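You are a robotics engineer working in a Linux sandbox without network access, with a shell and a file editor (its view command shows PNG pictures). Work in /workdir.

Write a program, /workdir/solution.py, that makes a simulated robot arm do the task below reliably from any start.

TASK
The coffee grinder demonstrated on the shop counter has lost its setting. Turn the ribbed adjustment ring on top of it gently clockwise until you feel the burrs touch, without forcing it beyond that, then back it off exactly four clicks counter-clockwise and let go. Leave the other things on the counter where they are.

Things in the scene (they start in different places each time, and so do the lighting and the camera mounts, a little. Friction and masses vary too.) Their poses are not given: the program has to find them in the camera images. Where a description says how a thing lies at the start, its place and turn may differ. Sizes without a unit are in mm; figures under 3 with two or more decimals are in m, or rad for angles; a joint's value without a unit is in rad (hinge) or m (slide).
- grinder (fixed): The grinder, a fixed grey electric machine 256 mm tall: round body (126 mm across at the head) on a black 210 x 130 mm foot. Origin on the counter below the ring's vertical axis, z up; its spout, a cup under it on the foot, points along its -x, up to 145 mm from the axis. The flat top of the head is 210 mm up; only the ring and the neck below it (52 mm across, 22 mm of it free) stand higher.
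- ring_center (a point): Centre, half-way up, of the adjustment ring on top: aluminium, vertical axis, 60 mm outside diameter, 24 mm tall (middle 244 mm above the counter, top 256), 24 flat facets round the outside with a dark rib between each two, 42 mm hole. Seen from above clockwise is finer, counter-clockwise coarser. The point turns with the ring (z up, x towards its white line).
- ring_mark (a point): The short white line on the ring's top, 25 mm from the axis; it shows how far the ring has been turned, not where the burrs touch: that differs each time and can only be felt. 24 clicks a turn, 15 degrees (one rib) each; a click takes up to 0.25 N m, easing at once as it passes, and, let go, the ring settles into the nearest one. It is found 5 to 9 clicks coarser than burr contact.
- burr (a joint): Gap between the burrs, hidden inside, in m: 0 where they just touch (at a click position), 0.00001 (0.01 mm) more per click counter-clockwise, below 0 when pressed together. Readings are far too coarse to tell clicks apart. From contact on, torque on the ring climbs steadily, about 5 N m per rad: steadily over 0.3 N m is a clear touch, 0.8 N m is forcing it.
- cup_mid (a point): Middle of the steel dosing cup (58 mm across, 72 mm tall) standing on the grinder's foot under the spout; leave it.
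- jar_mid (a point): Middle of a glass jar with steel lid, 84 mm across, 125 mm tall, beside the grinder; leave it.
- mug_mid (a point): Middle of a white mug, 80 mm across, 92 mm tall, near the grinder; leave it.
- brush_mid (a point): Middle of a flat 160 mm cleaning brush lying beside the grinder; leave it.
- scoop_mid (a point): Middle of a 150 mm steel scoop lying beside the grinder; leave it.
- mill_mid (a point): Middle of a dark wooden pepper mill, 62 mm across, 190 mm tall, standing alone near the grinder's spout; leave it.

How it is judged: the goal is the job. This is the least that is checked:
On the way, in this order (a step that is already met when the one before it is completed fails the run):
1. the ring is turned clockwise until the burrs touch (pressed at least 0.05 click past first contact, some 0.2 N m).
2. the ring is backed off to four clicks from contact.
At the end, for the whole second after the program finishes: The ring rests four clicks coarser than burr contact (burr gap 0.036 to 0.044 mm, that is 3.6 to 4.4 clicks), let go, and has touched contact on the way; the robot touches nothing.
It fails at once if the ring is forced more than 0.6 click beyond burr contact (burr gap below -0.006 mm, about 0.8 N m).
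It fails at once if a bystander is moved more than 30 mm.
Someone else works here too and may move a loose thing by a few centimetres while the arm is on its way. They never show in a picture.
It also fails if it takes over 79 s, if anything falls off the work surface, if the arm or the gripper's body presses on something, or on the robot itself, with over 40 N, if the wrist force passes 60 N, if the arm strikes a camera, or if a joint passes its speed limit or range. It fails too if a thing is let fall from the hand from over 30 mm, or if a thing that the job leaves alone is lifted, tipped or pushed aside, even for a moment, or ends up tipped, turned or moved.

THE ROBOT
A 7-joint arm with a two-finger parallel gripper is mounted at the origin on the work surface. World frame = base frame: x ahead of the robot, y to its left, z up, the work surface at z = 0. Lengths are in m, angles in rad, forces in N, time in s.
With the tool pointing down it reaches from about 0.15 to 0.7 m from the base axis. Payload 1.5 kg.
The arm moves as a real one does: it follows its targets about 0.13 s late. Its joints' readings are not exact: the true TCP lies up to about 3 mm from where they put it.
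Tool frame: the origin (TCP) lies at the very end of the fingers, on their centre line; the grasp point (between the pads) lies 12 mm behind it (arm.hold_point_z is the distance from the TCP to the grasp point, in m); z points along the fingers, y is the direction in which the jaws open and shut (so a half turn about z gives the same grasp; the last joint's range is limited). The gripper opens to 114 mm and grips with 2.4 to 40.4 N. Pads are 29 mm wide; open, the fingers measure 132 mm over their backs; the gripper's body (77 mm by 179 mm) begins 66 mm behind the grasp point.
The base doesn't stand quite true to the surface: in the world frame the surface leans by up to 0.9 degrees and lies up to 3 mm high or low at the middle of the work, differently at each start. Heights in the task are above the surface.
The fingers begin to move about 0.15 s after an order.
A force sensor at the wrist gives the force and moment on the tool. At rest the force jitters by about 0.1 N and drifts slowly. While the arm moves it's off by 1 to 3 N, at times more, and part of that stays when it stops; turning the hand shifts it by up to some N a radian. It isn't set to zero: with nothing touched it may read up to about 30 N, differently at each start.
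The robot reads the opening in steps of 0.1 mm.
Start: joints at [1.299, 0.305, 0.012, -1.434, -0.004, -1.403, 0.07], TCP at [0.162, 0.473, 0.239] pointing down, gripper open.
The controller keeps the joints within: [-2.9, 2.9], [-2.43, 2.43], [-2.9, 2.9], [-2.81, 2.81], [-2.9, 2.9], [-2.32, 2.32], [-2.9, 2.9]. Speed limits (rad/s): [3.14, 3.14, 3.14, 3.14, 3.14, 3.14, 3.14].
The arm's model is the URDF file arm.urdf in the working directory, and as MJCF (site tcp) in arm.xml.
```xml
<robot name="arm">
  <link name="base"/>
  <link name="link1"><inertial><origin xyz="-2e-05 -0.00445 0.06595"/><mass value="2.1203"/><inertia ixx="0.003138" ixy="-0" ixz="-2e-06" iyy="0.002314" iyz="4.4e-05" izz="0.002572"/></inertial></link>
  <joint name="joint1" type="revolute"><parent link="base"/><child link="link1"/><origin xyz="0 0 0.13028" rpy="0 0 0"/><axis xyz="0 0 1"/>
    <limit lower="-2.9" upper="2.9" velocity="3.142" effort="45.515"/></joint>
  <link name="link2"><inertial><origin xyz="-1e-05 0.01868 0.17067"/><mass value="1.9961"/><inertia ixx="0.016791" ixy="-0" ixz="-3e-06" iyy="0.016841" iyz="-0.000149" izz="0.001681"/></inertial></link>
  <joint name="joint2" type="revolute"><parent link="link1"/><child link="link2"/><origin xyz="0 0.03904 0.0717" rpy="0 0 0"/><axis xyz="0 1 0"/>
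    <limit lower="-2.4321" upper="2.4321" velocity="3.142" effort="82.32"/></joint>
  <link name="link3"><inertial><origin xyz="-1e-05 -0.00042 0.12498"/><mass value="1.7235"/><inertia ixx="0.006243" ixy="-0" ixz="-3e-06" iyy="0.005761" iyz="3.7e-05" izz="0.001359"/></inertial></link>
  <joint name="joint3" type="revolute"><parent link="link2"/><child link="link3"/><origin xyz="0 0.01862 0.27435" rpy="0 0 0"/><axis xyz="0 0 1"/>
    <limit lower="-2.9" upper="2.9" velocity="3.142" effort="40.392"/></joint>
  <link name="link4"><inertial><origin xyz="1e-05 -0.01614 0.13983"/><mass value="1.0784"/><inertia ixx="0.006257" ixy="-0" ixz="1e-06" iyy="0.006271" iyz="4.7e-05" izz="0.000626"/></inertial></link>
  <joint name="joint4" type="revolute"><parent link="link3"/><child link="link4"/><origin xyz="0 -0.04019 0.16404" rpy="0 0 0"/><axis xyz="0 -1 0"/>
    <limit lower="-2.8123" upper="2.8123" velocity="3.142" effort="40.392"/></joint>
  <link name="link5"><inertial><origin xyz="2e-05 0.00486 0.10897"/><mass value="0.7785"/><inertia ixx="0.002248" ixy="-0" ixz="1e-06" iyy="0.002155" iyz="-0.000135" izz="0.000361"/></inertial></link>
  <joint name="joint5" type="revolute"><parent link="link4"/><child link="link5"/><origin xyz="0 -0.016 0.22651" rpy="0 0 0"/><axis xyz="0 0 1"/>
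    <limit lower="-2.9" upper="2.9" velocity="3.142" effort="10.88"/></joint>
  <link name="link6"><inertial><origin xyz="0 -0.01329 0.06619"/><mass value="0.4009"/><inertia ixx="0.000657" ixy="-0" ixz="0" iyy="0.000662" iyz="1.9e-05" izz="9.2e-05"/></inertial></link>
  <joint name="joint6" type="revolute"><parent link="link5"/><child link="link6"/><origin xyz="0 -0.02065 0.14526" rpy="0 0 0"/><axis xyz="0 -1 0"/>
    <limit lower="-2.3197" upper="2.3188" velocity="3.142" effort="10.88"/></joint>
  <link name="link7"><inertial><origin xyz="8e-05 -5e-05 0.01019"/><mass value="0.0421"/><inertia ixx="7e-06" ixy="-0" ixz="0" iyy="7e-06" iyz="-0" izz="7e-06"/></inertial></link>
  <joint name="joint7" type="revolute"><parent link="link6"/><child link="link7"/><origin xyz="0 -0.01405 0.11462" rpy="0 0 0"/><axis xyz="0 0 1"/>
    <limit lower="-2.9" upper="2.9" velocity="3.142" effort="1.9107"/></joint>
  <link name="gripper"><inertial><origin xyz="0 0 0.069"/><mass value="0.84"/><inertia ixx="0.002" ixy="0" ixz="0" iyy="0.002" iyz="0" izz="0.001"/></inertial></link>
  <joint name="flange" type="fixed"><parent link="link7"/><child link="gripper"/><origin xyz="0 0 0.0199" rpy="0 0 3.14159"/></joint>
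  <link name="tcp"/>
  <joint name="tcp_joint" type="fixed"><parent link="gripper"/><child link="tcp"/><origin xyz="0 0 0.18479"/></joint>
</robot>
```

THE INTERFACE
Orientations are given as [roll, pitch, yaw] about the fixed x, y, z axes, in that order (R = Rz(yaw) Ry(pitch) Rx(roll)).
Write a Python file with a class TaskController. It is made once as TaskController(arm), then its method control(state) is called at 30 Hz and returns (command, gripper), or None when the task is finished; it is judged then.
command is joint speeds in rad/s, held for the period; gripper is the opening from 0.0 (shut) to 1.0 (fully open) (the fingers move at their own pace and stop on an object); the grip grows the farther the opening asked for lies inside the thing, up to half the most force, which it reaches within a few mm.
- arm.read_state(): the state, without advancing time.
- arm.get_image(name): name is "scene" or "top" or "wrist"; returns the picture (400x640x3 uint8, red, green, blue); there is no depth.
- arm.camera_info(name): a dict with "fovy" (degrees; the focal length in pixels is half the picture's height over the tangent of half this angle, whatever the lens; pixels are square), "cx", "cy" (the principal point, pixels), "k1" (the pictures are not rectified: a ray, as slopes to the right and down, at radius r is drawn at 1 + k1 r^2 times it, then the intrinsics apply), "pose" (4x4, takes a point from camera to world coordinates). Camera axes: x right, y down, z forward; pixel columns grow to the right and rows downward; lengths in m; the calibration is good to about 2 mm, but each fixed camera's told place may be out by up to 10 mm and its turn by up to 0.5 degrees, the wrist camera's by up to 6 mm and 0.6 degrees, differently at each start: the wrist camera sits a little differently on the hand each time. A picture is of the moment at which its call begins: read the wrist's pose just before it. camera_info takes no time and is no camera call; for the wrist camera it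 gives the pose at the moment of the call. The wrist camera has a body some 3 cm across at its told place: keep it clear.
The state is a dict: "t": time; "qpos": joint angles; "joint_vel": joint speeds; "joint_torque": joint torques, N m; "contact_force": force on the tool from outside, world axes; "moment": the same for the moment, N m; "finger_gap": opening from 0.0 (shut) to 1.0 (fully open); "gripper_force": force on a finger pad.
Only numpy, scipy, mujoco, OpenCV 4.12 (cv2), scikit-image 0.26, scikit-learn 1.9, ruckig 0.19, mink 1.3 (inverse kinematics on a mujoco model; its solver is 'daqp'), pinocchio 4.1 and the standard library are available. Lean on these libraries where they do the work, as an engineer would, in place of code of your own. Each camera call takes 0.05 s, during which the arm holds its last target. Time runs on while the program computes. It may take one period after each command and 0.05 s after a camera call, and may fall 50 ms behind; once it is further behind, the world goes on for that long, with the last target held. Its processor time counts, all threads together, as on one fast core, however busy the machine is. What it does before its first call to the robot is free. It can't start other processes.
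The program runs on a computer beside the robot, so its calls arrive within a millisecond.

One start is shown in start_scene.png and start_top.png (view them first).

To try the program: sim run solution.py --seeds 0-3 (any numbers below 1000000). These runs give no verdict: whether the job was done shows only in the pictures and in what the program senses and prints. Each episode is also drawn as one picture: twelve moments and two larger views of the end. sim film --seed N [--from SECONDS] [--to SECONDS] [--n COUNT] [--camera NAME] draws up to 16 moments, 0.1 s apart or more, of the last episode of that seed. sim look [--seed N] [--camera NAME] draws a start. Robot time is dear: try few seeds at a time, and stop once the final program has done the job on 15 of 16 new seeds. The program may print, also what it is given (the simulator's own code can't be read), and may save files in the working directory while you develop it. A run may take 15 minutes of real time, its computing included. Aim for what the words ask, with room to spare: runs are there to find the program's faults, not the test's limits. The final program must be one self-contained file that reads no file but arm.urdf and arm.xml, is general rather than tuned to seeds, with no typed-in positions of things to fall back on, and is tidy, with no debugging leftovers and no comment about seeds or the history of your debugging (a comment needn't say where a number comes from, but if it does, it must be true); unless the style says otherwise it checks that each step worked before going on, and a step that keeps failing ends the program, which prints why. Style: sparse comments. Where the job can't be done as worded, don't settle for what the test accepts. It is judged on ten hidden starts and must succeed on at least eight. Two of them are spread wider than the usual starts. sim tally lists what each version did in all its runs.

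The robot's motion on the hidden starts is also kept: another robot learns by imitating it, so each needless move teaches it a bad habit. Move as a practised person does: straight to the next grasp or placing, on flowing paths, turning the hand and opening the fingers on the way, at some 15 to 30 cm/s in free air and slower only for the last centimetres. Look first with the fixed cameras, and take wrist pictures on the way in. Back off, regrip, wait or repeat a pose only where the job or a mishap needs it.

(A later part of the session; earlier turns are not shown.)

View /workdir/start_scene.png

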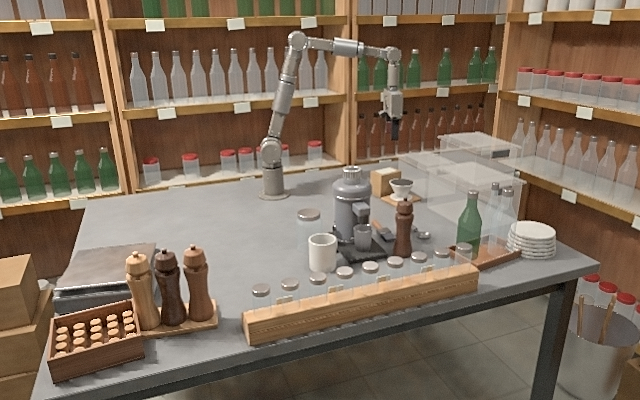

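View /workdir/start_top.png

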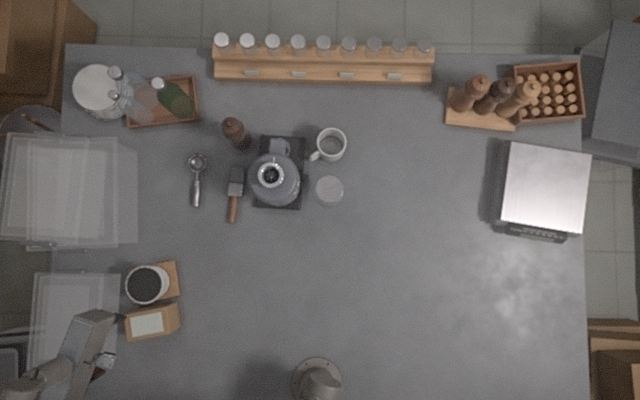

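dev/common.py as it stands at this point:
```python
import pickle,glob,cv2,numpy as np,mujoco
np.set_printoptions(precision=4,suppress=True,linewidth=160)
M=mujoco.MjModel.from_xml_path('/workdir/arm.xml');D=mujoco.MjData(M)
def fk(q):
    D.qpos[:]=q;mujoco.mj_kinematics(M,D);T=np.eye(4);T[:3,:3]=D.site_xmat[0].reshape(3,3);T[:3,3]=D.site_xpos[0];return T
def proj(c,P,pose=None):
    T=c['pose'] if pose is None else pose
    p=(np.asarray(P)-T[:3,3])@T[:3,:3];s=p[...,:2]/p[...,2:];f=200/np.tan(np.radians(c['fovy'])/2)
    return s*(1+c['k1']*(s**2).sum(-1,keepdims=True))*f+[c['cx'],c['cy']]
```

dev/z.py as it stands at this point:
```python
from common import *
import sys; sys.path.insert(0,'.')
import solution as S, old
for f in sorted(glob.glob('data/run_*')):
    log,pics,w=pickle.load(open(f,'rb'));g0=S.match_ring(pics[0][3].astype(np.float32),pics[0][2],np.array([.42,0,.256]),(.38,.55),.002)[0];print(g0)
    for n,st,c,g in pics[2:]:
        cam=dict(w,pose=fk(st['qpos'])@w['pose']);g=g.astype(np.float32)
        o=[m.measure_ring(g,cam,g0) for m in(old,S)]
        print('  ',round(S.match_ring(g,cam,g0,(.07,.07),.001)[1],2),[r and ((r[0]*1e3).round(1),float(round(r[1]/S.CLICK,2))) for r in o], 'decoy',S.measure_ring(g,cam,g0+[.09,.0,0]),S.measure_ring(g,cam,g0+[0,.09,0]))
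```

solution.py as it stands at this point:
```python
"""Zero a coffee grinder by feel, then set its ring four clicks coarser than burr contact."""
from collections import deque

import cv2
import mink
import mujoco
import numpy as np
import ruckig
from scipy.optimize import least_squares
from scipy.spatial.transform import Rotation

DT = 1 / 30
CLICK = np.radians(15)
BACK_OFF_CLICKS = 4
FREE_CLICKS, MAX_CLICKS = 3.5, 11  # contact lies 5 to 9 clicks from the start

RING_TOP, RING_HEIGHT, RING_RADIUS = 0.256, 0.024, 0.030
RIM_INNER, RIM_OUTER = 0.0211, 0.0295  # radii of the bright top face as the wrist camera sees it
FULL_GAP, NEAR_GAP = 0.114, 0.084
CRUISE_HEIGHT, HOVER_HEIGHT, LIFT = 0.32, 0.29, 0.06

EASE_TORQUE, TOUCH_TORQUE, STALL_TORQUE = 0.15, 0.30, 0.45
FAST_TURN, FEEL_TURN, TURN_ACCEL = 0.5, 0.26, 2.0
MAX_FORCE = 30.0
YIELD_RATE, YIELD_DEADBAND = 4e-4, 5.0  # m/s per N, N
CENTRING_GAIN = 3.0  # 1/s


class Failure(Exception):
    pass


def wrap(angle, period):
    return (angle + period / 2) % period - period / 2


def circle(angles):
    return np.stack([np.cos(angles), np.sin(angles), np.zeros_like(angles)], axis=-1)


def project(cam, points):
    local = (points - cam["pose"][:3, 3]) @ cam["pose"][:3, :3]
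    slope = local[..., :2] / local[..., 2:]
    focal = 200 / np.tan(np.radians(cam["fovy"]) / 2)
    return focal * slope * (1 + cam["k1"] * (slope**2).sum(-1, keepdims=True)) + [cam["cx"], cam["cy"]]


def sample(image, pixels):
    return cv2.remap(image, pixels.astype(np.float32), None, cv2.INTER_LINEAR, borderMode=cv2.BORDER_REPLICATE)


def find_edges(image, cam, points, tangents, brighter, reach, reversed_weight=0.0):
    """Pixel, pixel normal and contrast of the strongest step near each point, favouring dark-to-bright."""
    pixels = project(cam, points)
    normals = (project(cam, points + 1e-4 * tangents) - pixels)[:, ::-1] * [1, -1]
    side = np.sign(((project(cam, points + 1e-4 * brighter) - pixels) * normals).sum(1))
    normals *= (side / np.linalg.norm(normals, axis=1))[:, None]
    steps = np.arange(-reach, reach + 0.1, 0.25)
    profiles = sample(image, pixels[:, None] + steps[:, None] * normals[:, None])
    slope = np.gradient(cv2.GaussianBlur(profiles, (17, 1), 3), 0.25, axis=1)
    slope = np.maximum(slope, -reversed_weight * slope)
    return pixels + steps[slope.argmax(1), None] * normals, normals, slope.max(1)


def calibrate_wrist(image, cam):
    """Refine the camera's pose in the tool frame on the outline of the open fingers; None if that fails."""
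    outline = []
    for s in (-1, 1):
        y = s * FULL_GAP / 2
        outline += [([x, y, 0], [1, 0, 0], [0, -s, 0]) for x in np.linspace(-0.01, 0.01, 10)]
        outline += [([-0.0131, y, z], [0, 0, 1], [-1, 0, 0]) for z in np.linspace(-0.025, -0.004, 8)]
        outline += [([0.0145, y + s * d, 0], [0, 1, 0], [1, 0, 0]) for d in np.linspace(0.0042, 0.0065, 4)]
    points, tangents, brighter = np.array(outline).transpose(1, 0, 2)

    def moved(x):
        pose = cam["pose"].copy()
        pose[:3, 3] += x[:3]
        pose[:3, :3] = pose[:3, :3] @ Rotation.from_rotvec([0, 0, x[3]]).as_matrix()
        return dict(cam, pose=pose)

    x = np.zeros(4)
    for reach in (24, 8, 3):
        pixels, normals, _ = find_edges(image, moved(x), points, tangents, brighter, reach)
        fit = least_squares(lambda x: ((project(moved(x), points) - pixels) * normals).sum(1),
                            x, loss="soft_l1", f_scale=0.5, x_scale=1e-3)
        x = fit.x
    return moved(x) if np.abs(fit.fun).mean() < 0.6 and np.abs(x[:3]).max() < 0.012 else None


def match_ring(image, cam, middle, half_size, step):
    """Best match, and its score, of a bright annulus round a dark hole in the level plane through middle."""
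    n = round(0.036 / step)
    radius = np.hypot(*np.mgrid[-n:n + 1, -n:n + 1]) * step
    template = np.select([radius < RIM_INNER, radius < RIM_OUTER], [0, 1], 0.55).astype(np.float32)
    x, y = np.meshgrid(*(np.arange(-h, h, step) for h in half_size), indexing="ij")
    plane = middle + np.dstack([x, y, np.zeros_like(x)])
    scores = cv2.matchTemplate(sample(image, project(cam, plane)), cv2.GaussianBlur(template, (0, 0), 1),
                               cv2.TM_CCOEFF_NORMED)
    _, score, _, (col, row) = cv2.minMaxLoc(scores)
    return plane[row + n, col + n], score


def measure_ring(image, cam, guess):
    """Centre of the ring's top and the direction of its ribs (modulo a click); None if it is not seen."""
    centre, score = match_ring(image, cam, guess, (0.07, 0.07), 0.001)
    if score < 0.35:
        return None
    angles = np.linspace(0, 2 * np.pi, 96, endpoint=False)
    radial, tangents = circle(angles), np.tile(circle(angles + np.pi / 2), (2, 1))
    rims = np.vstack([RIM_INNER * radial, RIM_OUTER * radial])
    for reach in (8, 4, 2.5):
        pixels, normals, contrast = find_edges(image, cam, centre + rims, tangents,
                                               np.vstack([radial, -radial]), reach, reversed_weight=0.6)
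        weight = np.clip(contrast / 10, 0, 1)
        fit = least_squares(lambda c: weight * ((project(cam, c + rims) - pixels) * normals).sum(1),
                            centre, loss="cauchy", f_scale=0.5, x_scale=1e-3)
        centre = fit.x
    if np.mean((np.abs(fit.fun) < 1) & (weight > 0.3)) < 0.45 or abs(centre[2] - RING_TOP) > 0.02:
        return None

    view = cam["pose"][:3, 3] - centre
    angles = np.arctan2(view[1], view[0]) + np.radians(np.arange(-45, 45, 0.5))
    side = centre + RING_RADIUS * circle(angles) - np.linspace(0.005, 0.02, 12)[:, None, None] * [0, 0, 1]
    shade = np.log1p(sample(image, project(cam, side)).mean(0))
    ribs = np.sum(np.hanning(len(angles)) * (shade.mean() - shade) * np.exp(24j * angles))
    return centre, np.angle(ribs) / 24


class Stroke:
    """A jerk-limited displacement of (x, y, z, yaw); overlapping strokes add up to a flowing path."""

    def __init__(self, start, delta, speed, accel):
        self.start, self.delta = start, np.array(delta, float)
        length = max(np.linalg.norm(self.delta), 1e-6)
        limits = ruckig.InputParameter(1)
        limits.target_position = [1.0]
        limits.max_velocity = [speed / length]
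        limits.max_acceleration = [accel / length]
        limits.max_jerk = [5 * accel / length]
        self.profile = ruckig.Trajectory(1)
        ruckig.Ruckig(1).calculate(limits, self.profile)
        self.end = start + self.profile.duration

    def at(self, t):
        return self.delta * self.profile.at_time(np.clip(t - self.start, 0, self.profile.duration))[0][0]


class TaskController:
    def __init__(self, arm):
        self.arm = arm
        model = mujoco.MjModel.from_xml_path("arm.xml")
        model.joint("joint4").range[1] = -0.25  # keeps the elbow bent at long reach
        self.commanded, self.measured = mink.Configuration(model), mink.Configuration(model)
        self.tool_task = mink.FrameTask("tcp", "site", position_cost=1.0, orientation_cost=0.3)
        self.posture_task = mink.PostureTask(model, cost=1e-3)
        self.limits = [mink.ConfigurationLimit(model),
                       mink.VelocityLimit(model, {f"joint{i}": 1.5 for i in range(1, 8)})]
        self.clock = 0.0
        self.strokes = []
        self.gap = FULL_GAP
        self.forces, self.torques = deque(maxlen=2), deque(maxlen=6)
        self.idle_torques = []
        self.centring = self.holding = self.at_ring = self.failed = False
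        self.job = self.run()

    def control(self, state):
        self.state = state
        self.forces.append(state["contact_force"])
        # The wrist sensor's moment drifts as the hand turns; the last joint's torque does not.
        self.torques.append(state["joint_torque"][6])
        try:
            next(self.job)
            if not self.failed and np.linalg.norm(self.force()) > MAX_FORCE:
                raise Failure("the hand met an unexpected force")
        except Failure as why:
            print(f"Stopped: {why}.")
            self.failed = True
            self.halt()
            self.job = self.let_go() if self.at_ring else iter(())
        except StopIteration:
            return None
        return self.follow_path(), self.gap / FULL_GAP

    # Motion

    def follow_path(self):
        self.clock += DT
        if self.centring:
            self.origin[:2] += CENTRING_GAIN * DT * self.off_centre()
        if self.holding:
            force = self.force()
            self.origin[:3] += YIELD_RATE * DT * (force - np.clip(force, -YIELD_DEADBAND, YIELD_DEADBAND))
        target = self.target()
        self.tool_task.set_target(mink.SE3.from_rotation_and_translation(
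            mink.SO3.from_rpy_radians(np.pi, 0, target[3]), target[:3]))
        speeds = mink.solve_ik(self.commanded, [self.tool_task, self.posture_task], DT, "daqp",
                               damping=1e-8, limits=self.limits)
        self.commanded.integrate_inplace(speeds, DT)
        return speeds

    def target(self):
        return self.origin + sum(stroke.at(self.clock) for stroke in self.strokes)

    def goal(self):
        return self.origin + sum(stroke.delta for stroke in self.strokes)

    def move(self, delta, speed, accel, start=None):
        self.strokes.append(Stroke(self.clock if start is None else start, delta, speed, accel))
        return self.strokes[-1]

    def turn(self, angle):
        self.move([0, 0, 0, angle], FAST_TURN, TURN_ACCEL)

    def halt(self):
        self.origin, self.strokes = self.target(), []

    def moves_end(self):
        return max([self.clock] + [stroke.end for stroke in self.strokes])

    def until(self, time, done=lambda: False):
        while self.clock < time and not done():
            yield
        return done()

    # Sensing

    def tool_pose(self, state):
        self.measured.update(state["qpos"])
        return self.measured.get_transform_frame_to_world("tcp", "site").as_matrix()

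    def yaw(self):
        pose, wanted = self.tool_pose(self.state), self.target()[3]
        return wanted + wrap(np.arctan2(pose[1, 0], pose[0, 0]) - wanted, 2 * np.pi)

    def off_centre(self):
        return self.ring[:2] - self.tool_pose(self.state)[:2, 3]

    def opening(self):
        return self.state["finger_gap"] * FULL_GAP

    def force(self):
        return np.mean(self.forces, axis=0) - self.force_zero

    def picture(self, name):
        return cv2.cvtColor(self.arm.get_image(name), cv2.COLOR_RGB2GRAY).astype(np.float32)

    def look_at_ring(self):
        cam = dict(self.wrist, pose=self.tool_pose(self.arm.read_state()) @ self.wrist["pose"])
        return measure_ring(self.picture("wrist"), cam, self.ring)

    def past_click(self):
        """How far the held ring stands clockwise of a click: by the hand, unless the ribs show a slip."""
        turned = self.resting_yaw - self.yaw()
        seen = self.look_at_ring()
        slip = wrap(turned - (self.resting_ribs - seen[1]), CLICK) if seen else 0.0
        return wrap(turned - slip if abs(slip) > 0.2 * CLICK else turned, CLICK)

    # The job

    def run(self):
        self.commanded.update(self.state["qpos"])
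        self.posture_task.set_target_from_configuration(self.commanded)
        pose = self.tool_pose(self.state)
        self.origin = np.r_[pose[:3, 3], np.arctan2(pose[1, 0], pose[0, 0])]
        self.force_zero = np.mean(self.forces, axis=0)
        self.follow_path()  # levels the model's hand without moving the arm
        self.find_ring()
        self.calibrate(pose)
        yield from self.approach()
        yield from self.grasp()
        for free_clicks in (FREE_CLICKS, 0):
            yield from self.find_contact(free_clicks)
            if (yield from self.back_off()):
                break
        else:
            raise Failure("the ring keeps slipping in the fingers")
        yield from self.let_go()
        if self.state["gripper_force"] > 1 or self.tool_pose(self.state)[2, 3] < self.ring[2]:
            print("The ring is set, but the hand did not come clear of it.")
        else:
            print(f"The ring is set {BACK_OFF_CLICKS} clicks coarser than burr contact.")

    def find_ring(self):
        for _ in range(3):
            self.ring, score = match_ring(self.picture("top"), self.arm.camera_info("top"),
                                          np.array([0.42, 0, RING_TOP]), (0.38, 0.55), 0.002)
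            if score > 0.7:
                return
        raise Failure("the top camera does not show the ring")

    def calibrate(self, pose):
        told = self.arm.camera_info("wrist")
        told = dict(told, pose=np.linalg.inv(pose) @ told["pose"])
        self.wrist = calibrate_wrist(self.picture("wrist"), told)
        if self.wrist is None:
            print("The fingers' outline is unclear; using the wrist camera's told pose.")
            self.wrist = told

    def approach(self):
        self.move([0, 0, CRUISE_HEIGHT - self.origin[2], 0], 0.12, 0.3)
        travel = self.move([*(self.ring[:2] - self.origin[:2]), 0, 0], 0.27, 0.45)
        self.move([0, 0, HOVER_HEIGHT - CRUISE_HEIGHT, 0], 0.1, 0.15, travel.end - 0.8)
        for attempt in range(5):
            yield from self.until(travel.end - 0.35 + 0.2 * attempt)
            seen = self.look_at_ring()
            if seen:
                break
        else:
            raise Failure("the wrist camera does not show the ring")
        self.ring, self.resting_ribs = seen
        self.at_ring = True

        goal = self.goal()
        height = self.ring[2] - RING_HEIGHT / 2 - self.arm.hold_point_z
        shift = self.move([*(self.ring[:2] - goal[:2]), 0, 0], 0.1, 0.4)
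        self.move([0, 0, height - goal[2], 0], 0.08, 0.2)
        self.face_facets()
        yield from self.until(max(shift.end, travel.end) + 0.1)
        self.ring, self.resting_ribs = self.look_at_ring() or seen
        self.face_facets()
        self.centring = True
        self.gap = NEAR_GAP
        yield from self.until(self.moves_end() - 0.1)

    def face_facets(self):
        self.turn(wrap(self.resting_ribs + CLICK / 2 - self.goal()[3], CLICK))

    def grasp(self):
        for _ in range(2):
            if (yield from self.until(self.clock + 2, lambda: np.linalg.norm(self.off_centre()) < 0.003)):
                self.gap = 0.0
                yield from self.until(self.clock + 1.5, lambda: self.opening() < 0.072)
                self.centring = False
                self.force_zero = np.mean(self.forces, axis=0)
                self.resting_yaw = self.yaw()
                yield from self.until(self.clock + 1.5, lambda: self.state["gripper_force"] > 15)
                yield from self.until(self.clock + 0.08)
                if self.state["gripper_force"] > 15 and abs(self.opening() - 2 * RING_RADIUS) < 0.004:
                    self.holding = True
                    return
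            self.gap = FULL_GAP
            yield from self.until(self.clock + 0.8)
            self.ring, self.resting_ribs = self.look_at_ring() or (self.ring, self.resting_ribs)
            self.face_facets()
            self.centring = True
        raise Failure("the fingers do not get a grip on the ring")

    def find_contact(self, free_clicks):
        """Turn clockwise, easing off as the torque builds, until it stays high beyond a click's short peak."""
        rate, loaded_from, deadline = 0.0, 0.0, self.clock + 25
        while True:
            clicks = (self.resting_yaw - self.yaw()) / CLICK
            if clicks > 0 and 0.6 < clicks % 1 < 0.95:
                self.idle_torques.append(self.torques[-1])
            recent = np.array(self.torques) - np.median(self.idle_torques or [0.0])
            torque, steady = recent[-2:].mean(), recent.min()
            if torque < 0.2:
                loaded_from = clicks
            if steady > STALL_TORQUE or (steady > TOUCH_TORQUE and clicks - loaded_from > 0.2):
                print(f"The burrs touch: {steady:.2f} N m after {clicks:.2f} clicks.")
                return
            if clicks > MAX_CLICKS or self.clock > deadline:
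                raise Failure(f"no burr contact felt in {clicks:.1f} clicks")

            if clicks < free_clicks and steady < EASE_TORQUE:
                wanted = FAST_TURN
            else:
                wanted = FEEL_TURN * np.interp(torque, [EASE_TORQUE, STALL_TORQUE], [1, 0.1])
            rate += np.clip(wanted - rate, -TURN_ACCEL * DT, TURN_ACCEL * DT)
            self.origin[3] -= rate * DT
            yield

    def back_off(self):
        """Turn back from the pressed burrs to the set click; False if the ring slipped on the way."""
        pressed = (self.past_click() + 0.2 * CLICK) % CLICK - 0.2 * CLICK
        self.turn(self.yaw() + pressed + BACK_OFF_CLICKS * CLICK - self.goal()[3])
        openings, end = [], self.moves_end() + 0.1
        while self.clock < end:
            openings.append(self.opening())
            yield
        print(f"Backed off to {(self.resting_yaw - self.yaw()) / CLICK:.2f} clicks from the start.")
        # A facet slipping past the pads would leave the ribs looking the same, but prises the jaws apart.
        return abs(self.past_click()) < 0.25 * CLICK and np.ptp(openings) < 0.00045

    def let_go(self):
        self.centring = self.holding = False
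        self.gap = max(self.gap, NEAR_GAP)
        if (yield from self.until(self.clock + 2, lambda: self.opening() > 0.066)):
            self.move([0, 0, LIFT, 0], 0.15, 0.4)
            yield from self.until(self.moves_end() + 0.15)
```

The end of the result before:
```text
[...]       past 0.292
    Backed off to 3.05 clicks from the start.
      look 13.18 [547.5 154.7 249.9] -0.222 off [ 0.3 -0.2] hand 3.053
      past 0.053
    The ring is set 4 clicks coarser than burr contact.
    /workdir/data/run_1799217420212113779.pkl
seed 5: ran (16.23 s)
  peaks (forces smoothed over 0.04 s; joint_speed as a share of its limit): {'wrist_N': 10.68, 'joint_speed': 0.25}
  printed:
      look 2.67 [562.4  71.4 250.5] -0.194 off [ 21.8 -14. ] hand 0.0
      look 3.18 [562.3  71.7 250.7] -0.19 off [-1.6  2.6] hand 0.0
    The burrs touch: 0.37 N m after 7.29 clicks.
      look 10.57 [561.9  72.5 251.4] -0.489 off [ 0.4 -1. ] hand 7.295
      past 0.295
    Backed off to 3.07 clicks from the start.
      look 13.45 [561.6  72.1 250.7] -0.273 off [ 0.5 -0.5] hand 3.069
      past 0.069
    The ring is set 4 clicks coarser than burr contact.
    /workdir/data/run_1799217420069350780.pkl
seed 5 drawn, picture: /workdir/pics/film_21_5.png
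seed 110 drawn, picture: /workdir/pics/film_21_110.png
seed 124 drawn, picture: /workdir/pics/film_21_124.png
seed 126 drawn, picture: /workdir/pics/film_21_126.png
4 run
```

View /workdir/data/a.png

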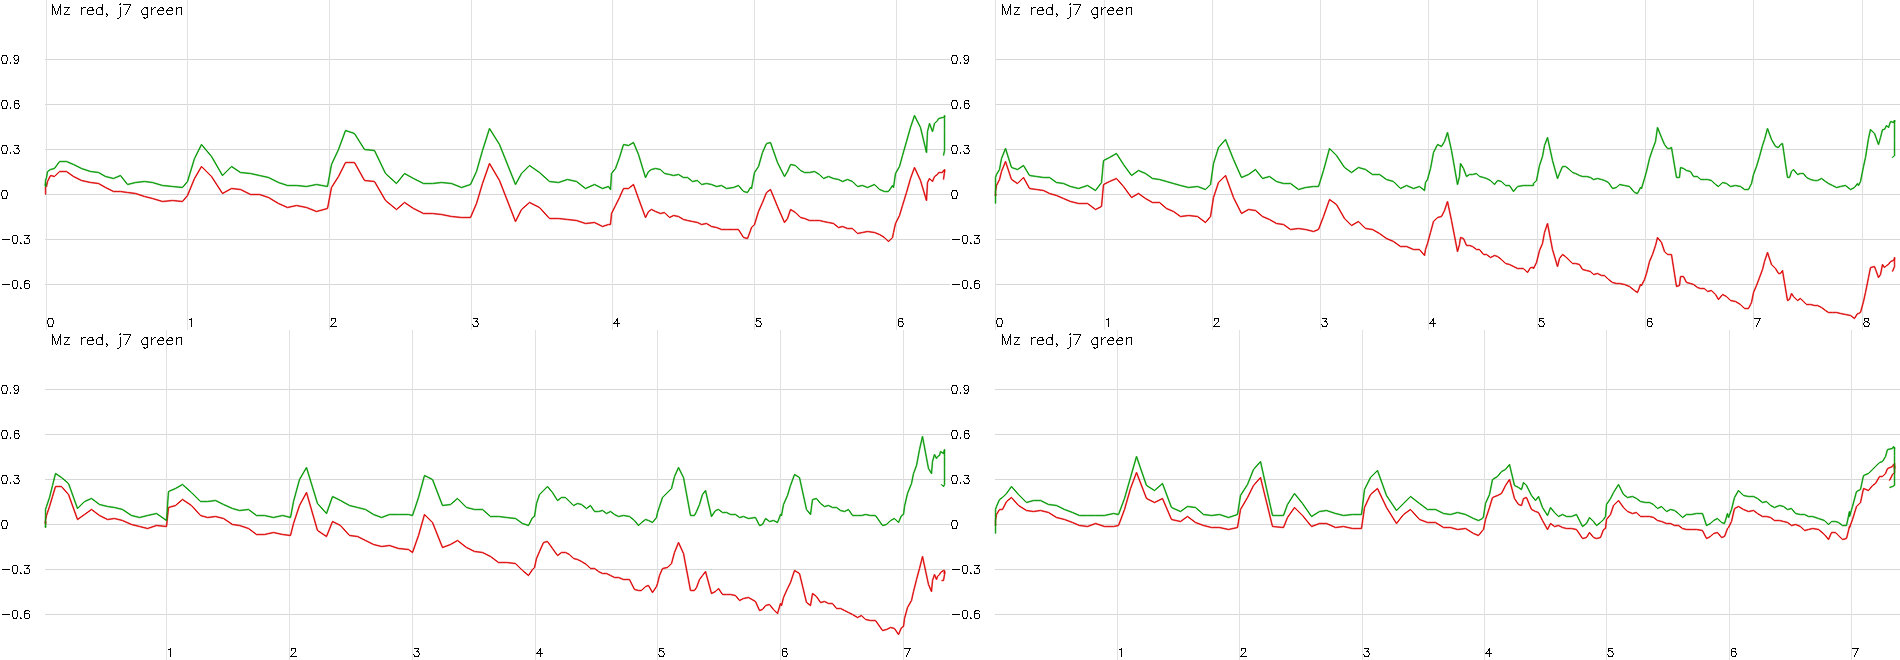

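```bash
cd /workdir; python3 - <<'E'
import sys;sys.path.insert(0,'dev')
from common import *
for f in sorted(glob.glob('data/run_*'))[2:]:
    log=[l for l in pickle.load(open(f,'rb'))[0] if l['holding']];ck=(log[0]['yaw']-np.array([l['yaw'] for l in log]))/.2618;j=np.array([l['joint_torque'][6] for l in log]);e=ck.argmax()
    b=np.median(j[:e][(ck[:e]%1>.6)&(ck[:e]%1<.95)&(ck[:e]>0)]);st=np.array([j[max(0,i-5):i+1].min() for i in range(e)])-b
    print('idle %.3f  worst steady on clicks %.2f  peak at contact %.2f  deepest %.2f'%(b,st[ck[:e]<int(ck.max())-.1].max(),j.max()-b,ck.max()))
E
sed -n '150,400p' solution.py; sim run solution.py --seeds 2000-2007 | grep -v drawn
```

```text
idle 0.063  worst steady on clicks 0.14  peak at contact 0.54  deepest 6.32
idle 0.057  worst steady on clicks 0.10  peak at contact 0.56  deepest 6.31
idle 0.066  worst steady on clicks 0.21  peak at contact 0.47  deepest 7.34
idle 0.064  worst steady on clicks 0.12  peak at contact 0.46  deepest 6.33
idle 0.059  worst steady on clicks 0.13  peak at contact 0.58  deepest 8.34
idle 0.062  worst steady on clicks 0.83  peak at contact 1.26  deepest 9.21
idle 0.066  worst steady on clicks 0.14  peak at contact 0.46  deepest 6.35
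idle 0.057  worst steady on clicks 0.26  peak at contact 0.43  deepest 8.31
idle 0.052  worst steady on clicks 0.13  peak at contact 0.54  deepest 7.33
idle 0.056  worst steady on clicks 0.20  peak at contact 0.47  deepest 7.35
        self.arm = arm
        model = mujoco.MjModel.from_xml_path("arm.xml")
        model.joint("joint4").range[1] = -0.25  # keeps the elbow bent at long reach
        self.commanded, self.measured = mink.Configuration(model), mink.Configuration(model)
        self.tool_task = mink.FrameTask("tcp", "site", position_cost=1.0, orientation_cost=0.3)
        self.posture_task = mink.PostureTask(model, cost=1e-3)
        self.limits = [mink.ConfigurationLimit(model),
                       mink.VelocityLimit(model, {f"joint{i}": 1.5 for i in range(1, 8)})]
        self.clock = 0.0
        self.strokes = []
        self.gap = FULL_GAP
        self.forces, self.torques = deque(maxlen=2), deque(maxlen=6)
        self.idle_torques = []
        self.centring = self.holding = self.at_ring = self.failed = False
        self.job = self.run()

    def control(self, state):
        self.state = state
        self.forces.append(state["contact_force"])
        # The wrist sensor's moment drifts as the hand turns; the last joint's torque does not.
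        self.torques.append(state["joint_torque"][6])
        try:
            next(self.job)
            if not self.failed and np.linalg.norm(self.force()) > MAX_FORCE:
                raise Failure("the hand met an unexpected force")
        except Failure as why:
            print(f"Stopped: {why}.")
            self.failed = True
            self.halt()
            self.job = self.let_go() if self.at_ring else iter(())
        except StopIteration:
            return None
        return self.follow_path(), self.gap / FULL_GAP

    # Motion

    def follow_path(self):
        self.clock += DT
        if self.centring:
            self.origin[:2] += CENTRING_GAIN * DT * self.off_centre()
        if self.holding:
            force = self.force()
            self.origin[:3] += YIELD_RATE * DT * (force - np.clip(force, -YIELD_DEADBAND, YIELD_DEADBAND))
        target = self.target()
        self.tool_task.set_target(mink.SE3.from_rotation_and_translation(
            mink.SO3.from_rpy_radians(np.pi, 0, target[3]), target[:3]))
        speeds = mink.solve_ik(self.commanded, [self.tool_task, self.posture_task], DT, "daqp",
                               damping=1e-8, limits=self.limits)
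        self.commanded.integrate_inplace(speeds, DT)
        return speeds

    def target(self):
        return self.origin + sum(stroke.at(self.clock) for stroke in self.strokes)

    def goal(self):
        return self.origin + sum(stroke.delta for stroke in self.strokes)

    def move(self, delta, speed, accel, start=None):
        self.strokes.append(Stroke(self.clock if start is None else start, delta, speed, accel))
        return self.strokes[-1]

    def turn(self, angle):
        self.move([0, 0, 0, angle], FAST_TURN, TURN_ACCEL)

    def halt(self):
        self.origin, self.strokes = self.target(), []

    def moves_end(self):
        return max([self.clock] + [stroke.end for stroke in self.strokes])

    def until(self, time, done=lambda: False):
        while self.clock < time and not done():
            yield
        return done()

    # Sensing

    def tool_pose(self, state):
        self.measured.update(state["qpos"])
        return self.measured.get_transform_frame_to_world("tcp", "site").as_matrix()

    def yaw(self):
        pose, wanted = self.tool_pose(self.state), self.target()[3]
        return wanted + wrap(np.arctan2(pose[1, 0], pose[0, 0]) - wanted, 2 * np.pi)

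    def off_centre(self):
        return self.ring[:2] - self.tool_pose(self.state)[:2, 3]

    def opening(self):
        return self.state["finger_gap"] * FULL_GAP

    def force(self):
        return np.mean(self.forces, axis=0) - self.force_zero

    def picture(self, name):
        return cv2.cvtColor(self.arm.get_image(name), cv2.COLOR_RGB2GRAY).astype(np.float32)

    def look_at_ring(self):
        cam = dict(self.wrist, pose=self.tool_pose(self.arm.read_state()) @ self.wrist["pose"])
        return measure_ring(self.picture("wrist"), cam, self.ring)

    def past_click(self):
        """How far the held ring stands clockwise of a click: by the hand, unless the ribs show a slip."""
        turned = self.resting_yaw - self.yaw()
        seen = self.look_at_ring()
        slip = wrap(turned - (self.resting_ribs - seen[1]), CLICK) if seen else 0.0
        return wrap(turned - slip if abs(slip) > 0.2 * CLICK else turned, CLICK)

    # The job

    def run(self):
        self.commanded.update(self.state["qpos"])
        self.posture_task.set_target_from_configuration(self.commanded)
        pose = self.tool_pose(self.state)
        self.origin = np.r_[pose[:3, 3], np.arctan2(pose[1, 0], pose[0, 0])]
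        self.force_zero = np.mean(self.forces, axis=0)
        self.follow_path()  # levels the model's hand without moving the arm
        self.find_ring()
        self.calibrate(pose)
        yield from self.approach()
        yield from self.grasp()
        for free_clicks in (FREE_CLICKS, 0):
            yield from self.find_contact(free_clicks)
            if (yield from self.back_off()):
                break
        else:
            raise Failure("the ring keeps slipping in the fingers")
        yield from self.let_go()
        if self.state["gripper_force"] > 1 or self.tool_pose(self.state)[2, 3] < self.ring[2]:
            print("The ring is set, but the hand did not come clear of it.")
        else:
            print(f"The ring is set {BACK_OFF_CLICKS} clicks coarser than burr contact.")

    def find_ring(self):
        for _ in range(3):
            self.ring, score = match_ring(self.picture("top"), self.arm.camera_info("top"),
                                          np.array([0.42, 0, RING_TOP]), (0.38, 0.55), 0.002)
            if score > 0.7:
                return
        raise Failure("the top camera does not show the ring")

    def calibrate(self, pose):
        told = self.arm.camera_info("wrist")
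        told = dict(told, pose=np.linalg.inv(pose) @ told["pose"])
        self.wrist = calibrate_wrist(self.picture("wrist"), told)
        if self.wrist is None:
            print("The fingers' outline is unclear; using the wrist camera's told pose.")
            self.wrist = told

    def approach(self):
        self.move([0, 0, CRUISE_HEIGHT - self.origin[2], 0], 0.12, 0.3)
        travel = self.move([*(self.ring[:2] - self.origin[:2]), 0, 0], 0.27, 0.45)
        self.move([0, 0, HOVER_HEIGHT - CRUISE_HEIGHT, 0], 0.1, 0.15, travel.end - 0.8)
        for attempt in range(5):
            yield from self.until(travel.end - 0.35 + 0.2 * attempt)
            seen = self.look_at_ring()
            if seen:
                break
        else:
            raise Failure("the wrist camera does not show the ring")
        self.ring, self.resting_ribs = seen
        self.at_ring = True

        goal = self.goal()
        height = self.ring[2] - RING_HEIGHT / 2 - self.arm.hold_point_z
        shift = self.move([*(self.ring[:2] - goal[:2]), 0, 0], 0.1, 0.4)
        self.move([0, 0, height - goal[2], 0], 0.08, 0.2)
        self.face_facets()
        yield from self.until(max(shift.end, travel.end) + 0.1)
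        self.ring, self.resting_ribs = self.look_at_ring() or seen
        self.face_facets()
        self.centring = True
        self.gap = NEAR_GAP
        yield from self.until(self.moves_end() - 0.1)

    def face_facets(self):
        self.turn(wrap(self.resting_ribs + CLICK / 2 - self.goal()[3], CLICK))

    def grasp(self):
        for _ in range(2):
            if (yield from self.until(self.clock + 2, lambda: np.linalg.norm(self.off_centre()) < 0.003)):
                self.gap = 0.0
                yield from self.until(self.clock + 1.5, lambda: self.opening() < 0.072)
                self.centring = False
                self.force_zero = np.mean(self.forces, axis=0)
                self.resting_yaw = self.yaw()
                yield from self.until(self.clock + 1.5, lambda: self.state["gripper_force"] > 15)
                yield from self.until(self.clock + 0.08)
                if self.state["gripper_force"] > 15 and abs(self.opening() - 2 * RING_RADIUS) < 0.004:
                    self.holding = True
                    return
            self.gap = FULL_GAP
            yield from self.until(self.clock + 0.8)
            self.ring, self.resting_ribs = self.look_at_ring() or (self.ring, self.resting_ribs)
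            self.face_facets()
            self.centring = True
        raise Failure("the fingers do not get a grip on the ring")

    def find_contact(self, free_clicks):
        """Turn clockwise, easing off as the torque builds, until it stays high beyond a click's short peak."""
        rate, loaded_from, deadline = 0.0, 0.0, self.clock + 25
        while True:
            clicks = (self.resting_yaw - self.yaw()) / CLICK
            if clicks > 0 and 0.6 < clicks % 1 < 0.95:
                self.idle_torques.append(self.torques[-1])
            recent = np.array(self.torques) - np.median(self.idle_torques or [0.0])
            torque, steady = recent[-2:].mean(), recent.min()
            if torque < 0.2:
                loaded_from = clicks
            if steady > STALL_TORQUE or (steady > TOUCH_TORQUE and clicks - loaded_from > 0.2):
                print(f"The burrs touch: {steady:.2f} N m after {clicks:.2f} clicks.")
                return
            if clicks > MAX_CLICKS or self.clock > deadline:
                raise Failure(f"no burr contact felt in {clicks:.1f} clicks")

            if clicks < free_clicks and steady < EASE_TORQUE:
                wanted = FAST_TURN
            else:
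                wanted = FEEL_TURN * np.interp(torque, [EASE_TORQUE, STALL_TORQUE], [1, 0.1])
            rate += np.clip(wanted - rate, -TURN_ACCEL * DT, TURN_ACCEL * DT)
            self.origin[3] -= rate * DT
            yield

    def back_off(self):
        """Turn back from the pressed burrs to the set click; False if the ring slipped on the way."""
        pressed = (self.past_click() + 0.2 * CLICK) % CLICK - 0.2 * CLICK
        self.turn(self.yaw() + pressed + BACK_OFF_CLICKS * CLICK - self.goal()[3])
        openings, end = [], self.moves_end() + 0.1
        while self.clock < end:
            openings.append(self.opening())
            yield
        print(f"Backed off to {(self.resting_yaw - self.yaw()) / CLICK:.2f} clicks from the start.")
        # A facet slipping past the pads would leave the ribs looking the same, but prises the jaws apart.
        return abs(self.past_click()) < 0.25 * CLICK and np.ptp(openings) < 0.00045

    def let_go(self):
        self.centring = self.holding = False
        self.gap = max(self.gap, NEAR_GAP)
        if (yield from self.until(self.clock + 2, lambda: self.opening() > 0.066)):
            self.move([0, 0, LIFT, 0], 0.15, 0.4)
            yield from self.until(self.moves_end() + 0.15)
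seed 2000: ran (15.2 s)
  peaks (forces smoothed over 0.04 s; joint_speed as a share of its limit): {'wrist_N': 8.73, 'joint_speed': 0.25}
  printed:
    The burrs touch: 0.44 N m after 6.24 clicks.
    Backed off to 2.07 clicks from the start.
    The ring is set 4 clicks coarser than burr contact.
seed 2001: ran (15.3 s)
  peaks (forces smoothed over 0.04 s; joint_speed as a share of its limit): {'wrist_N': 6.54, 'joint_speed': 0.31}
  printed:
    The burrs touch: 0.32 N m after 6.30 clicks.
    Backed off to 2.07 clicks from the start.
    The ring is set 4 clicks coarser than burr contact.
seed 2002: ran (17.0 s)
  peaks (forces smoothed over 0.04 s; joint_speed as a share of its limit): {'wrist_N': 6.59, 'joint_speed': 0.26}
  printed:
    The burrs touch: 0.33 N m after 8.31 clicks.
    Backed off to 4.05 clicks from the start.
    The ring is set 4 clicks coarser than burr contact.
seed 2003: ran (15.2 s)
  peaks (forces smoothed over 0.04 s; joint_speed as a share of its limit): {'wrist_N': 7.2, 'joint_speed': 0.32}
  printed:
    The burrs touch: 0.33 N m after 6.32 clicks.
    Backed off to 2.03 clicks from the start.
    The ring is set 4 clicks coarser than burr contact.
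seed 2004: ran (16.97 s)
  peaks (forces smoothed over 0.04 s; joint_speed as a share of its limit): {'wrist_N': 8.56, 'joint_speed': 0.26}
  printed:
    The burrs touch: 0.32 N m after 8.25 clicks.
    Backed off to 4.05 clicks from the start.
    The ring is set 4 clicks coarser than burr contact.
seed 2005: ran (14.2 s)
  peaks (forces smoothed over 0.04 s; joint_speed as a share of its limit): {'wrist_N': 9.81, 'joint_speed': 0.26}
  printed:
    The burrs touch: 0.35 N m after 5.31 clicks.
    Backed off to 1.05 clicks from the start.
    The ring is set 4 clicks coarser than burr contact.
seed 2006: ran (17.38 s, 0.05 s of it while the program computed)
  peaks (forces smoothed over 0.04 s; joint_speed as a share of its limit): {'wrist_N': 10.48, 'joint_speed': 0.31}
  printed:
    The burrs touch: 0.30 N m after 8.30 clicks.
    Backed off to 4.04 clicks from the start.
    The ring is set 4 clicks coarser than burr contact.
seed 2007: ran (14.8 s)
  peaks (forces smoothed over 0.04 s; joint_speed as a share of its limit): {'wrist_N': 10.95, 'joint_speed': 0.27}
  printed:
    The burrs touch: 0.38 N m after 6.30 clicks.
    Backed off to 2.01 clicks from the start.
    The ring is set 4 clicks coarser than burr contact.
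8 run
```

```bash
cd /workdir; python3 - <<'E'
import sys;sys.path.insert(0,'dev')
from common import *
for f in sorted(glob.glob('data/run_*'))[2:]:
    log=[l for l in pickle.load(open(f,'rb'))[0] if l['holding']];ck=(log[0]['yaw']-np.array([l['yaw'] for l in log]))/.2618;j=np.array([l['joint_torque'][6] for l in log])-.06;e=ck.argmax()
    n=min(int(ck.max()),8);lf=0;best=(0,)
    for i in range(6,e):
        if ck[i]>n-.1:break
        if j[i-1:i+1].mean()<.2:lf=ck[i]
        s=j[i-5:i+1].min();best=max(best,(min(s/.3,(ck[i]-lf)/.2),s,ck[i]-lf,ck[i]))
    print(np.round(best,2))
E
```

```text
[0.31 0.09 0.12 0.18]
[0.34 0.1  0.18 0.24]
[0.71 0.21 0.2  5.25]
[0.28 0.08 0.13 0.2 ]
[0.44 0.13 0.11 7.16]
[0.72 0.22 0.2  5.26]
[0.47 0.14 0.25 2.32]
[0.85 0.25 0.21 7.27]
[0.41 0.12 0.1  5.2 ]
[0.66 0.2  0.18 4.24]
```

```bash
cd /workdir; python3 - <<'E'
import sys;sys.path.insert(0,'dev')
from common import *
for f in sorted(glob.glob('data/run_*'))[2:]:
    log=[l for l in pickle.load(open(f,'rb'))[0] if l['holding']];ck=(log[0]['yaw']-np.array([l['yaw'] for l in log]))/.2618;j=np.array([l['joint_torque'][6] for l in log])-.06;e=ck.argmax()
    n=min(int(ck.max()),8);lf=0;R=[]
    for i in range(6,e+1):
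        if j[i-1:i+1].mean()<.2:lf=ck[i]
        R.append((ck[i],ck[i]-lf,j[i-5:i+1].min()))
    R=np.array(R);p=R[:,0]<n-.1
    print('plain',[round(float(R[p&(R[:,1]>g),2].max(initial=0)),2) for g in(.2,.23,.26,.29)],'contact from',round(lf,2),'travel,steady',R[~p][-7::2,1:].round(2).tolist())
E
```

```text
plain [0.0, 0.0, 0.0, 0.0] contact from 6.05 travel,steady [[0.23, 0.26], [0.26, 0.33], [0.27, 0.39], [0.27, 0.46]]
plain [0.0, 0.0, 0.0, 0.0] contact from 6.06 travel,steady [[0.22, 0.43], [0.25, 0.37], [0.25, 0.36], [0.25, 0.2]]
plain [0.0, 0.0, 0.0, 0.0] contact from 7.04 travel,steady [[0.25, 0.36], [0.29, 0.39], [0.3, 0.44], [0.3, 0.37]]
plain [0.0, 0.0, 0.0, 0.0] contact from 6.07 travel,steady [[0.2, 0.31], [0.24, 0.35], [0.25, 0.38], [0.25, 0.38]]
plain [0.0, 0.0, 0.0, 0.0] contact from 8.05 travel,steady [[0.22, 0.26], [0.24, 0.33], [0.26, 0.43], [0.29, 0.36]]
plain [0.22, 0.0, 0.0, 0.0] contact from 8.04 travel,steady [[1.13, 1.17], [1.16, 1.15], [1.16, 1.15], [1.16, 1.1]]
plain [0.14, 0.14, 0.0, 0.0] contact from 6.05 travel,steady [[0.24, 0.22], [0.28, 0.36], [0.29, 0.42], [0.3, 0.45]]
plain [0.25, 0.0, 0.0, 0.0] contact from 8.04 travel,steady [[0.23, 0.32], [0.26, 0.37], [0.27, 0.39], [0.27, 0.31]]
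plain [0.0, 0.0, 0.0, 0.0] contact from 7.06 travel,steady [[0.24, 0.36], [0.27, 0.38], [0.28, 0.4], [0.28, 0.31]]
plain [0.0, 0.0, 0.0, 0.0] contact from 7.07 travel,steady [[0.26, 0.33], [0.28, 0.36], [0.29, 0.44], [0.29, 0.26]]
```

```bash
cd /workdir; python3 - <<'E'
s=open('solution.py').read()
s=s.replace("EASE_TORQUE, TOUCH_TORQUE, STALL_TORQUE = 0.15, 0.30, 0.45\n","EASE_TORQUE, LOADED_TORQUE, TOUCH_TORQUE, STALL_TORQUE = 0.15, 0.20, 0.30, 0.45\nPEAK_WIDTH = 0.25  # clicks; a plain click's torque peak is over within this\n")
s=s.replace("if torque < 0.2:","if torque < LOADED_TORQUE:").replace("clicks - loaded_from > 0.2)","clicks - loaded_from > PEAK_WIDTH)")
s=s.replace("if clicks > 0 and 0.6 < clicks % 1 < 0.95:","if clicks > 0 and 0.6 < clicks % 1 < 0.95:  # between clicks only friction resists")
open('solution.py','w').write(s)
E
sim run solution.py --seeds 3000-3007 | grep -v -e drawn -e printed
```

```text
seed 3000: ran (17.77 s)
  peaks (forces smoothed over 0.04 s; joint_speed as a share of its limit): {'wrist_N': 7.84, 'joint_speed': 0.26}
    The burrs touch: 0.37 N m after 8.29 clicks.
    Backed off to 4.03 clicks from the start.
    The ring is set 4 clicks coarser than burr contact.
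seed 3001: ran (17.53 s)
  peaks (forces smoothed over 0.04 s; joint_speed as a share of its limit): {'wrist_N': 7.89, 'joint_speed': 0.27}
    The burrs touch: 0.35 N m after 8.30 clicks.
    Backed off to 4.04 clicks from the start.
    The ring is set 4 clicks coarser than burr contact.
seed 3002: ran (15.2 s)
  peaks (forces smoothed over 0.04 s; joint_speed as a share of its limit): {'wrist_N': 5.14, 'joint_speed': 0.25}
    The burrs touch: 0.45 N m after 6.25 clicks.
    Backed off to 2.02 clicks from the start.
    The ring is set 4 clicks coarser than burr contact.
seed 3003: ran (17.65 s, 0.05 s of it while the program computed)
  peaks (forces smoothed over 0.04 s; joint_speed as a share of its limit): {'wrist_N': 9.72, 'joint_speed': 0.27}
    The burrs touch: 0.39 N m after 8.31 clicks.
    Backed off to 4.06 clicks from the start.
    The ring is set 4 clicks coarser than burr contact.
seed 3004: ran (16.37 s)
  peaks (forces smoothed over 0.04 s; joint_speed as a share of its limit): {'wrist_N': 8.89, 'joint_speed': 0.27}
    The burrs touch: 0.34 N m after 7.29 clicks.
    Backed off to 3.02 clicks from the start.
    The ring is set 4 clicks coarser than burr contact.
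seed 3005: ran (17.43 s)
  peaks (forces smoothed over 0.04 s; joint_speed as a share of its limit): {'wrist_N': 12.05, 'joint_speed': 0.26}
    The burrs touch: 0.39 N m after 8.32 clicks.
    Backed off to 4.07 clicks from the start.
    The ring is set 4 clicks coarser than burr contact.
seed 3006: ran (15.57 s)
  peaks (forces smoothed over 0.04 s; joint_speed as a share of its limit): {'wrist_N': 12.02, 'joint_speed': 0.24}
    The burrs touch: 0.32 N m after 6.32 clicks.
    Backed off to 2.02 clicks from the start.
    The ring is set 4 clicks coarser than burr contact.
seed 3007: ran (18.3 s)
  peaks (forces smoothed over 0.04 s; joint_speed as a share of its limit): {'wrist_N': 8.62, 'joint_speed': 0.27}
    The burrs touch: 0.42 N m after 9.30 clicks.
    Backed off to 5.02 clicks from the start.
    The ring is set 4 clicks coarser than burr contact.
8 run
```

```bash
cd /workdir; sim run solution.py --seeds 3008-3015 | grep -v -e printed; sim tally; sed -n 1,32p solution.py
```

```text
seed 3008: ran (16.33 s)
  peaks (forces smoothed over 0.04 s; joint_speed as a share of its limit): {'wrist_N': 6.39, 'joint_speed': 0.26}
    The burrs touch: 0.36 N m after 7.33 clicks.
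    Backed off to 3.04 clicks from the start.
    The ring is set 4 clicks coarser than burr contact.
seed 3009: ran (15.33 s)
  peaks (forces smoothed over 0.04 s; joint_speed as a share of its limit): {'wrist_N': 9.06, 'joint_speed': 0.25}
    The burrs touch: 0.36 N m after 6.31 clicks.
    Backed off to 2.05 clicks from the start.
    The ring is set 4 clicks coarser than burr contact.
seed 3010: ran (14.67 s)
  peaks (forces smoothed over 0.04 s; joint_speed as a share of its limit): {'wrist_N': 5.51, 'joint_speed': 0.27}
    The burrs touch: 0.36 N m after 5.32 clicks.
    Backed off to 1.05 clicks from the start.
    The ring is set 4 clicks coarser than burr contact.
seed 3011: ran (18.13 s)
  peaks (forces smoothed over 0.04 s; joint_speed as a share of its limit): {'wrist_N': 6.05, 'joint_speed': 0.26}
    The burrs touch: 0.35 N m after 9.29 clicks.
    Backed off to 5.02 clicks from the start.
    The ring is set 4 clicks coarser than burr contact.
seed 3012: ran (17.53 s)
  peaks (forces smoothed over 0.04 s; joint_speed as a share of its limit): {'wrist_N': 7.57, 'joint_speed': 0.28}
    The burrs touch: 0.34 N m after 8.31 clicks.
    Backed off to 4.05 clicks from the start.
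    The ring is set 4 clicks coarser than burr contact.
seed 3013: ran (14.3 s)
  peaks (forces smoothed over 0.04 s; joint_speed as a share of its limit): {'wrist_N': 8.78, 'joint_speed': 0.26}
    The burrs touch: 0.37 N m after 5.30 clicks.
    Backed off to 1.04 clicks from the start.
    The ring is set 4 clicks coarser than burr contact.
seed 3014: ran (13.77 s)
  peaks (forces smoothed over 0.04 s; joint_speed as a share of its limit): {'wrist_N': 5.94, 'joint_speed': 0.25}
    The burrs touch: 0.31 N m after 5.31 clicks.
    Backed off to 1.05 clicks from the start.
    The ring is set 4 clicks coarser than burr contact.
seed 3015: ran (18.67 s)
  peaks (forces smoothed over 0.04 s; joint_speed as a share of its limit): {'wrist_N': 10.25, 'joint_speed': 0.33}
    The burrs touch: 0.37 N m after 9.34 clicks.
    Backed off to 5.04 clicks from the start.
    The ring is set 4 clicks coarser than burr contact.
seed 3008 drawn, picture: /workdir/pics/film_45_3008.png
seed 3009 drawn, picture: /workdir/pics/film_45_3009.png
seed 3010 drawn, picture: /workdir/pics/film_45_3010.png
seed 3011 drawn, picture: /workdir/pics/film_45_3011.png
seed 3012 drawn, picture: /workdir/pics/film_45_3012.png
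seed 3013 drawn, picture: /workdir/pics/film_45_3013.png
seed 3014 drawn, picture: /workdir/pics/film_45_3014.png
seed 3015 drawn, picture: /workdir/pics/film_45_3015.png
8 run
version 1, dev/grab.py: 1 runs, on seeds 0; peak wrist force 0 N, highest fall 0 mm, largest shift of a thing to be left alone 0 mm
version 2, dev/grab.py: 5 runs, on seeds 1-5; peak wrist force 1 N, highest fall 0 mm, largest shift of a thing to be left alone 0 mm
version 3, dev/appr.py: 3 runs, on seeds 0-2; peak wrist force 2 N, highest fall 0 mm, largest shift of a thing to be left alone 0 mm
version 4, dev/logged.py: 2 runs, on seeds 0-1; peak wrist force 12 N, highest fall 0 mm, largest shift of a thing to be left alone 0 mm
version 5, dev/logged.py: 3 runs, on seeds 0-2; peak wrist force 12 N, highest fall 0 mm, largest shift of a thing to be left alone 0 mm
version 6, dev/logged.py: 3 runs, on seeds 124-125,129; peak wrist force 12 N, highest fall 0 mm, largest shift of a thing to be left alone 0 mm
version 7, dev/logged.py: 4 runs, on seeds 5,110,124,126; peak wrist force 11 N, highest fall 0 mm, largest shift of a thing to be left alone 0 mm
version 8, solution.py: 8 runs, on seeds 2000-2007; peak wrist force 11 N, highest fall 0 mm, largest shift of a thing to be left alone 0 mm
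version 9, solution.py as it stands: 16 runs, on seeds 3000-3015; peak wrist force 12 N, highest fall 0 mm, largest shift of a thing to be left alone 0 mm
"""Zero a coffee grinder by feel, then set its ring four clicks coarser than burr contact."""
from collections import deque

import cv2
import mink
import mujoco
import numpy as np
import ruckig
from scipy.optimize import least_squares
from scipy.spatial.transform import Rotation

DT = 1 / 30
CLICK = np.radians(15)
BACK_OFF_CLICKS = 4
FREE_CLICKS, MAX_CLICKS = 3.5, 11  # contact lies 5 to 9 clicks from the start

RING_TOP, RING_HEIGHT, RING_RADIUS = 0.256, 0.024, 0.030
RIM_INNER, RIM_OUTER = 0.0211, 0.0295  # radii of the bright top face as the wrist camera sees it
FULL_GAP, NEAR_GAP = 0.114, 0.084
CRUISE_HEIGHT, HOVER_HEIGHT, LIFT = 0.32, 0.29, 0.06

EASE_TORQUE, LOADED_TORQUE, TOUCH_TORQUE, STALL_TORQUE = 0.15, 0.20, 0.30, 0.45
PEAK_WIDTH = 0.25  # clicks; a plain click's torque peak is over within this
FAST_TURN, FEEL_TURN, TURN_ACCEL = 0.5, 0.26, 2.0
MAX_FORCE = 30.0
YIELD_RATE, YIELD_DEADBAND = 4e-4, 5.0  # m/s per N, N
CENTRING_GAIN = 3.0  # 1/s


class Failure(Exception):
    pass
```

View /workdir/pics/film_45_3015.png

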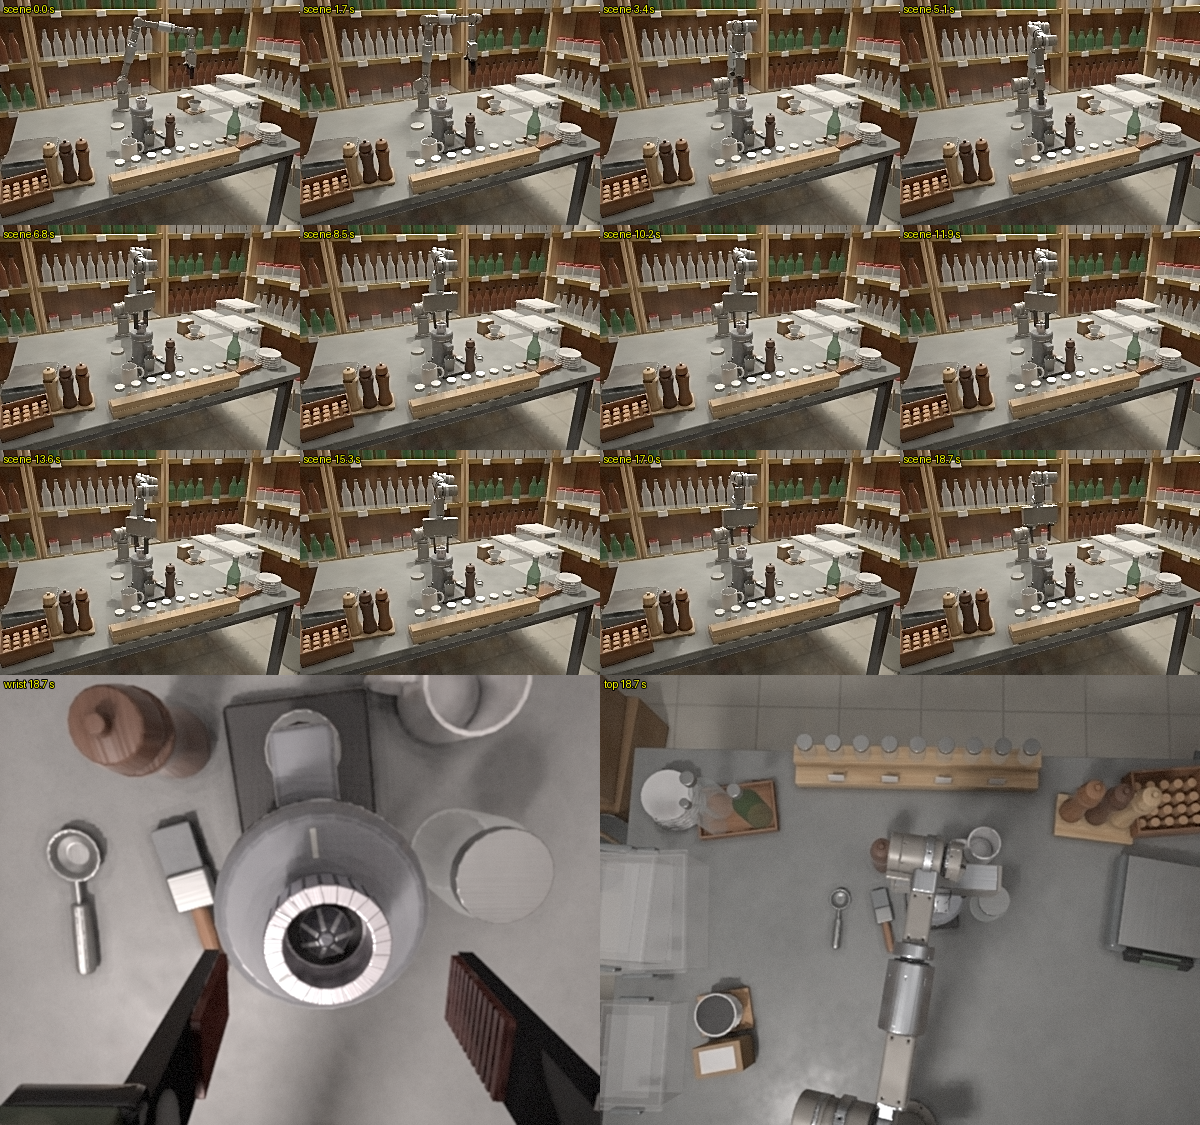

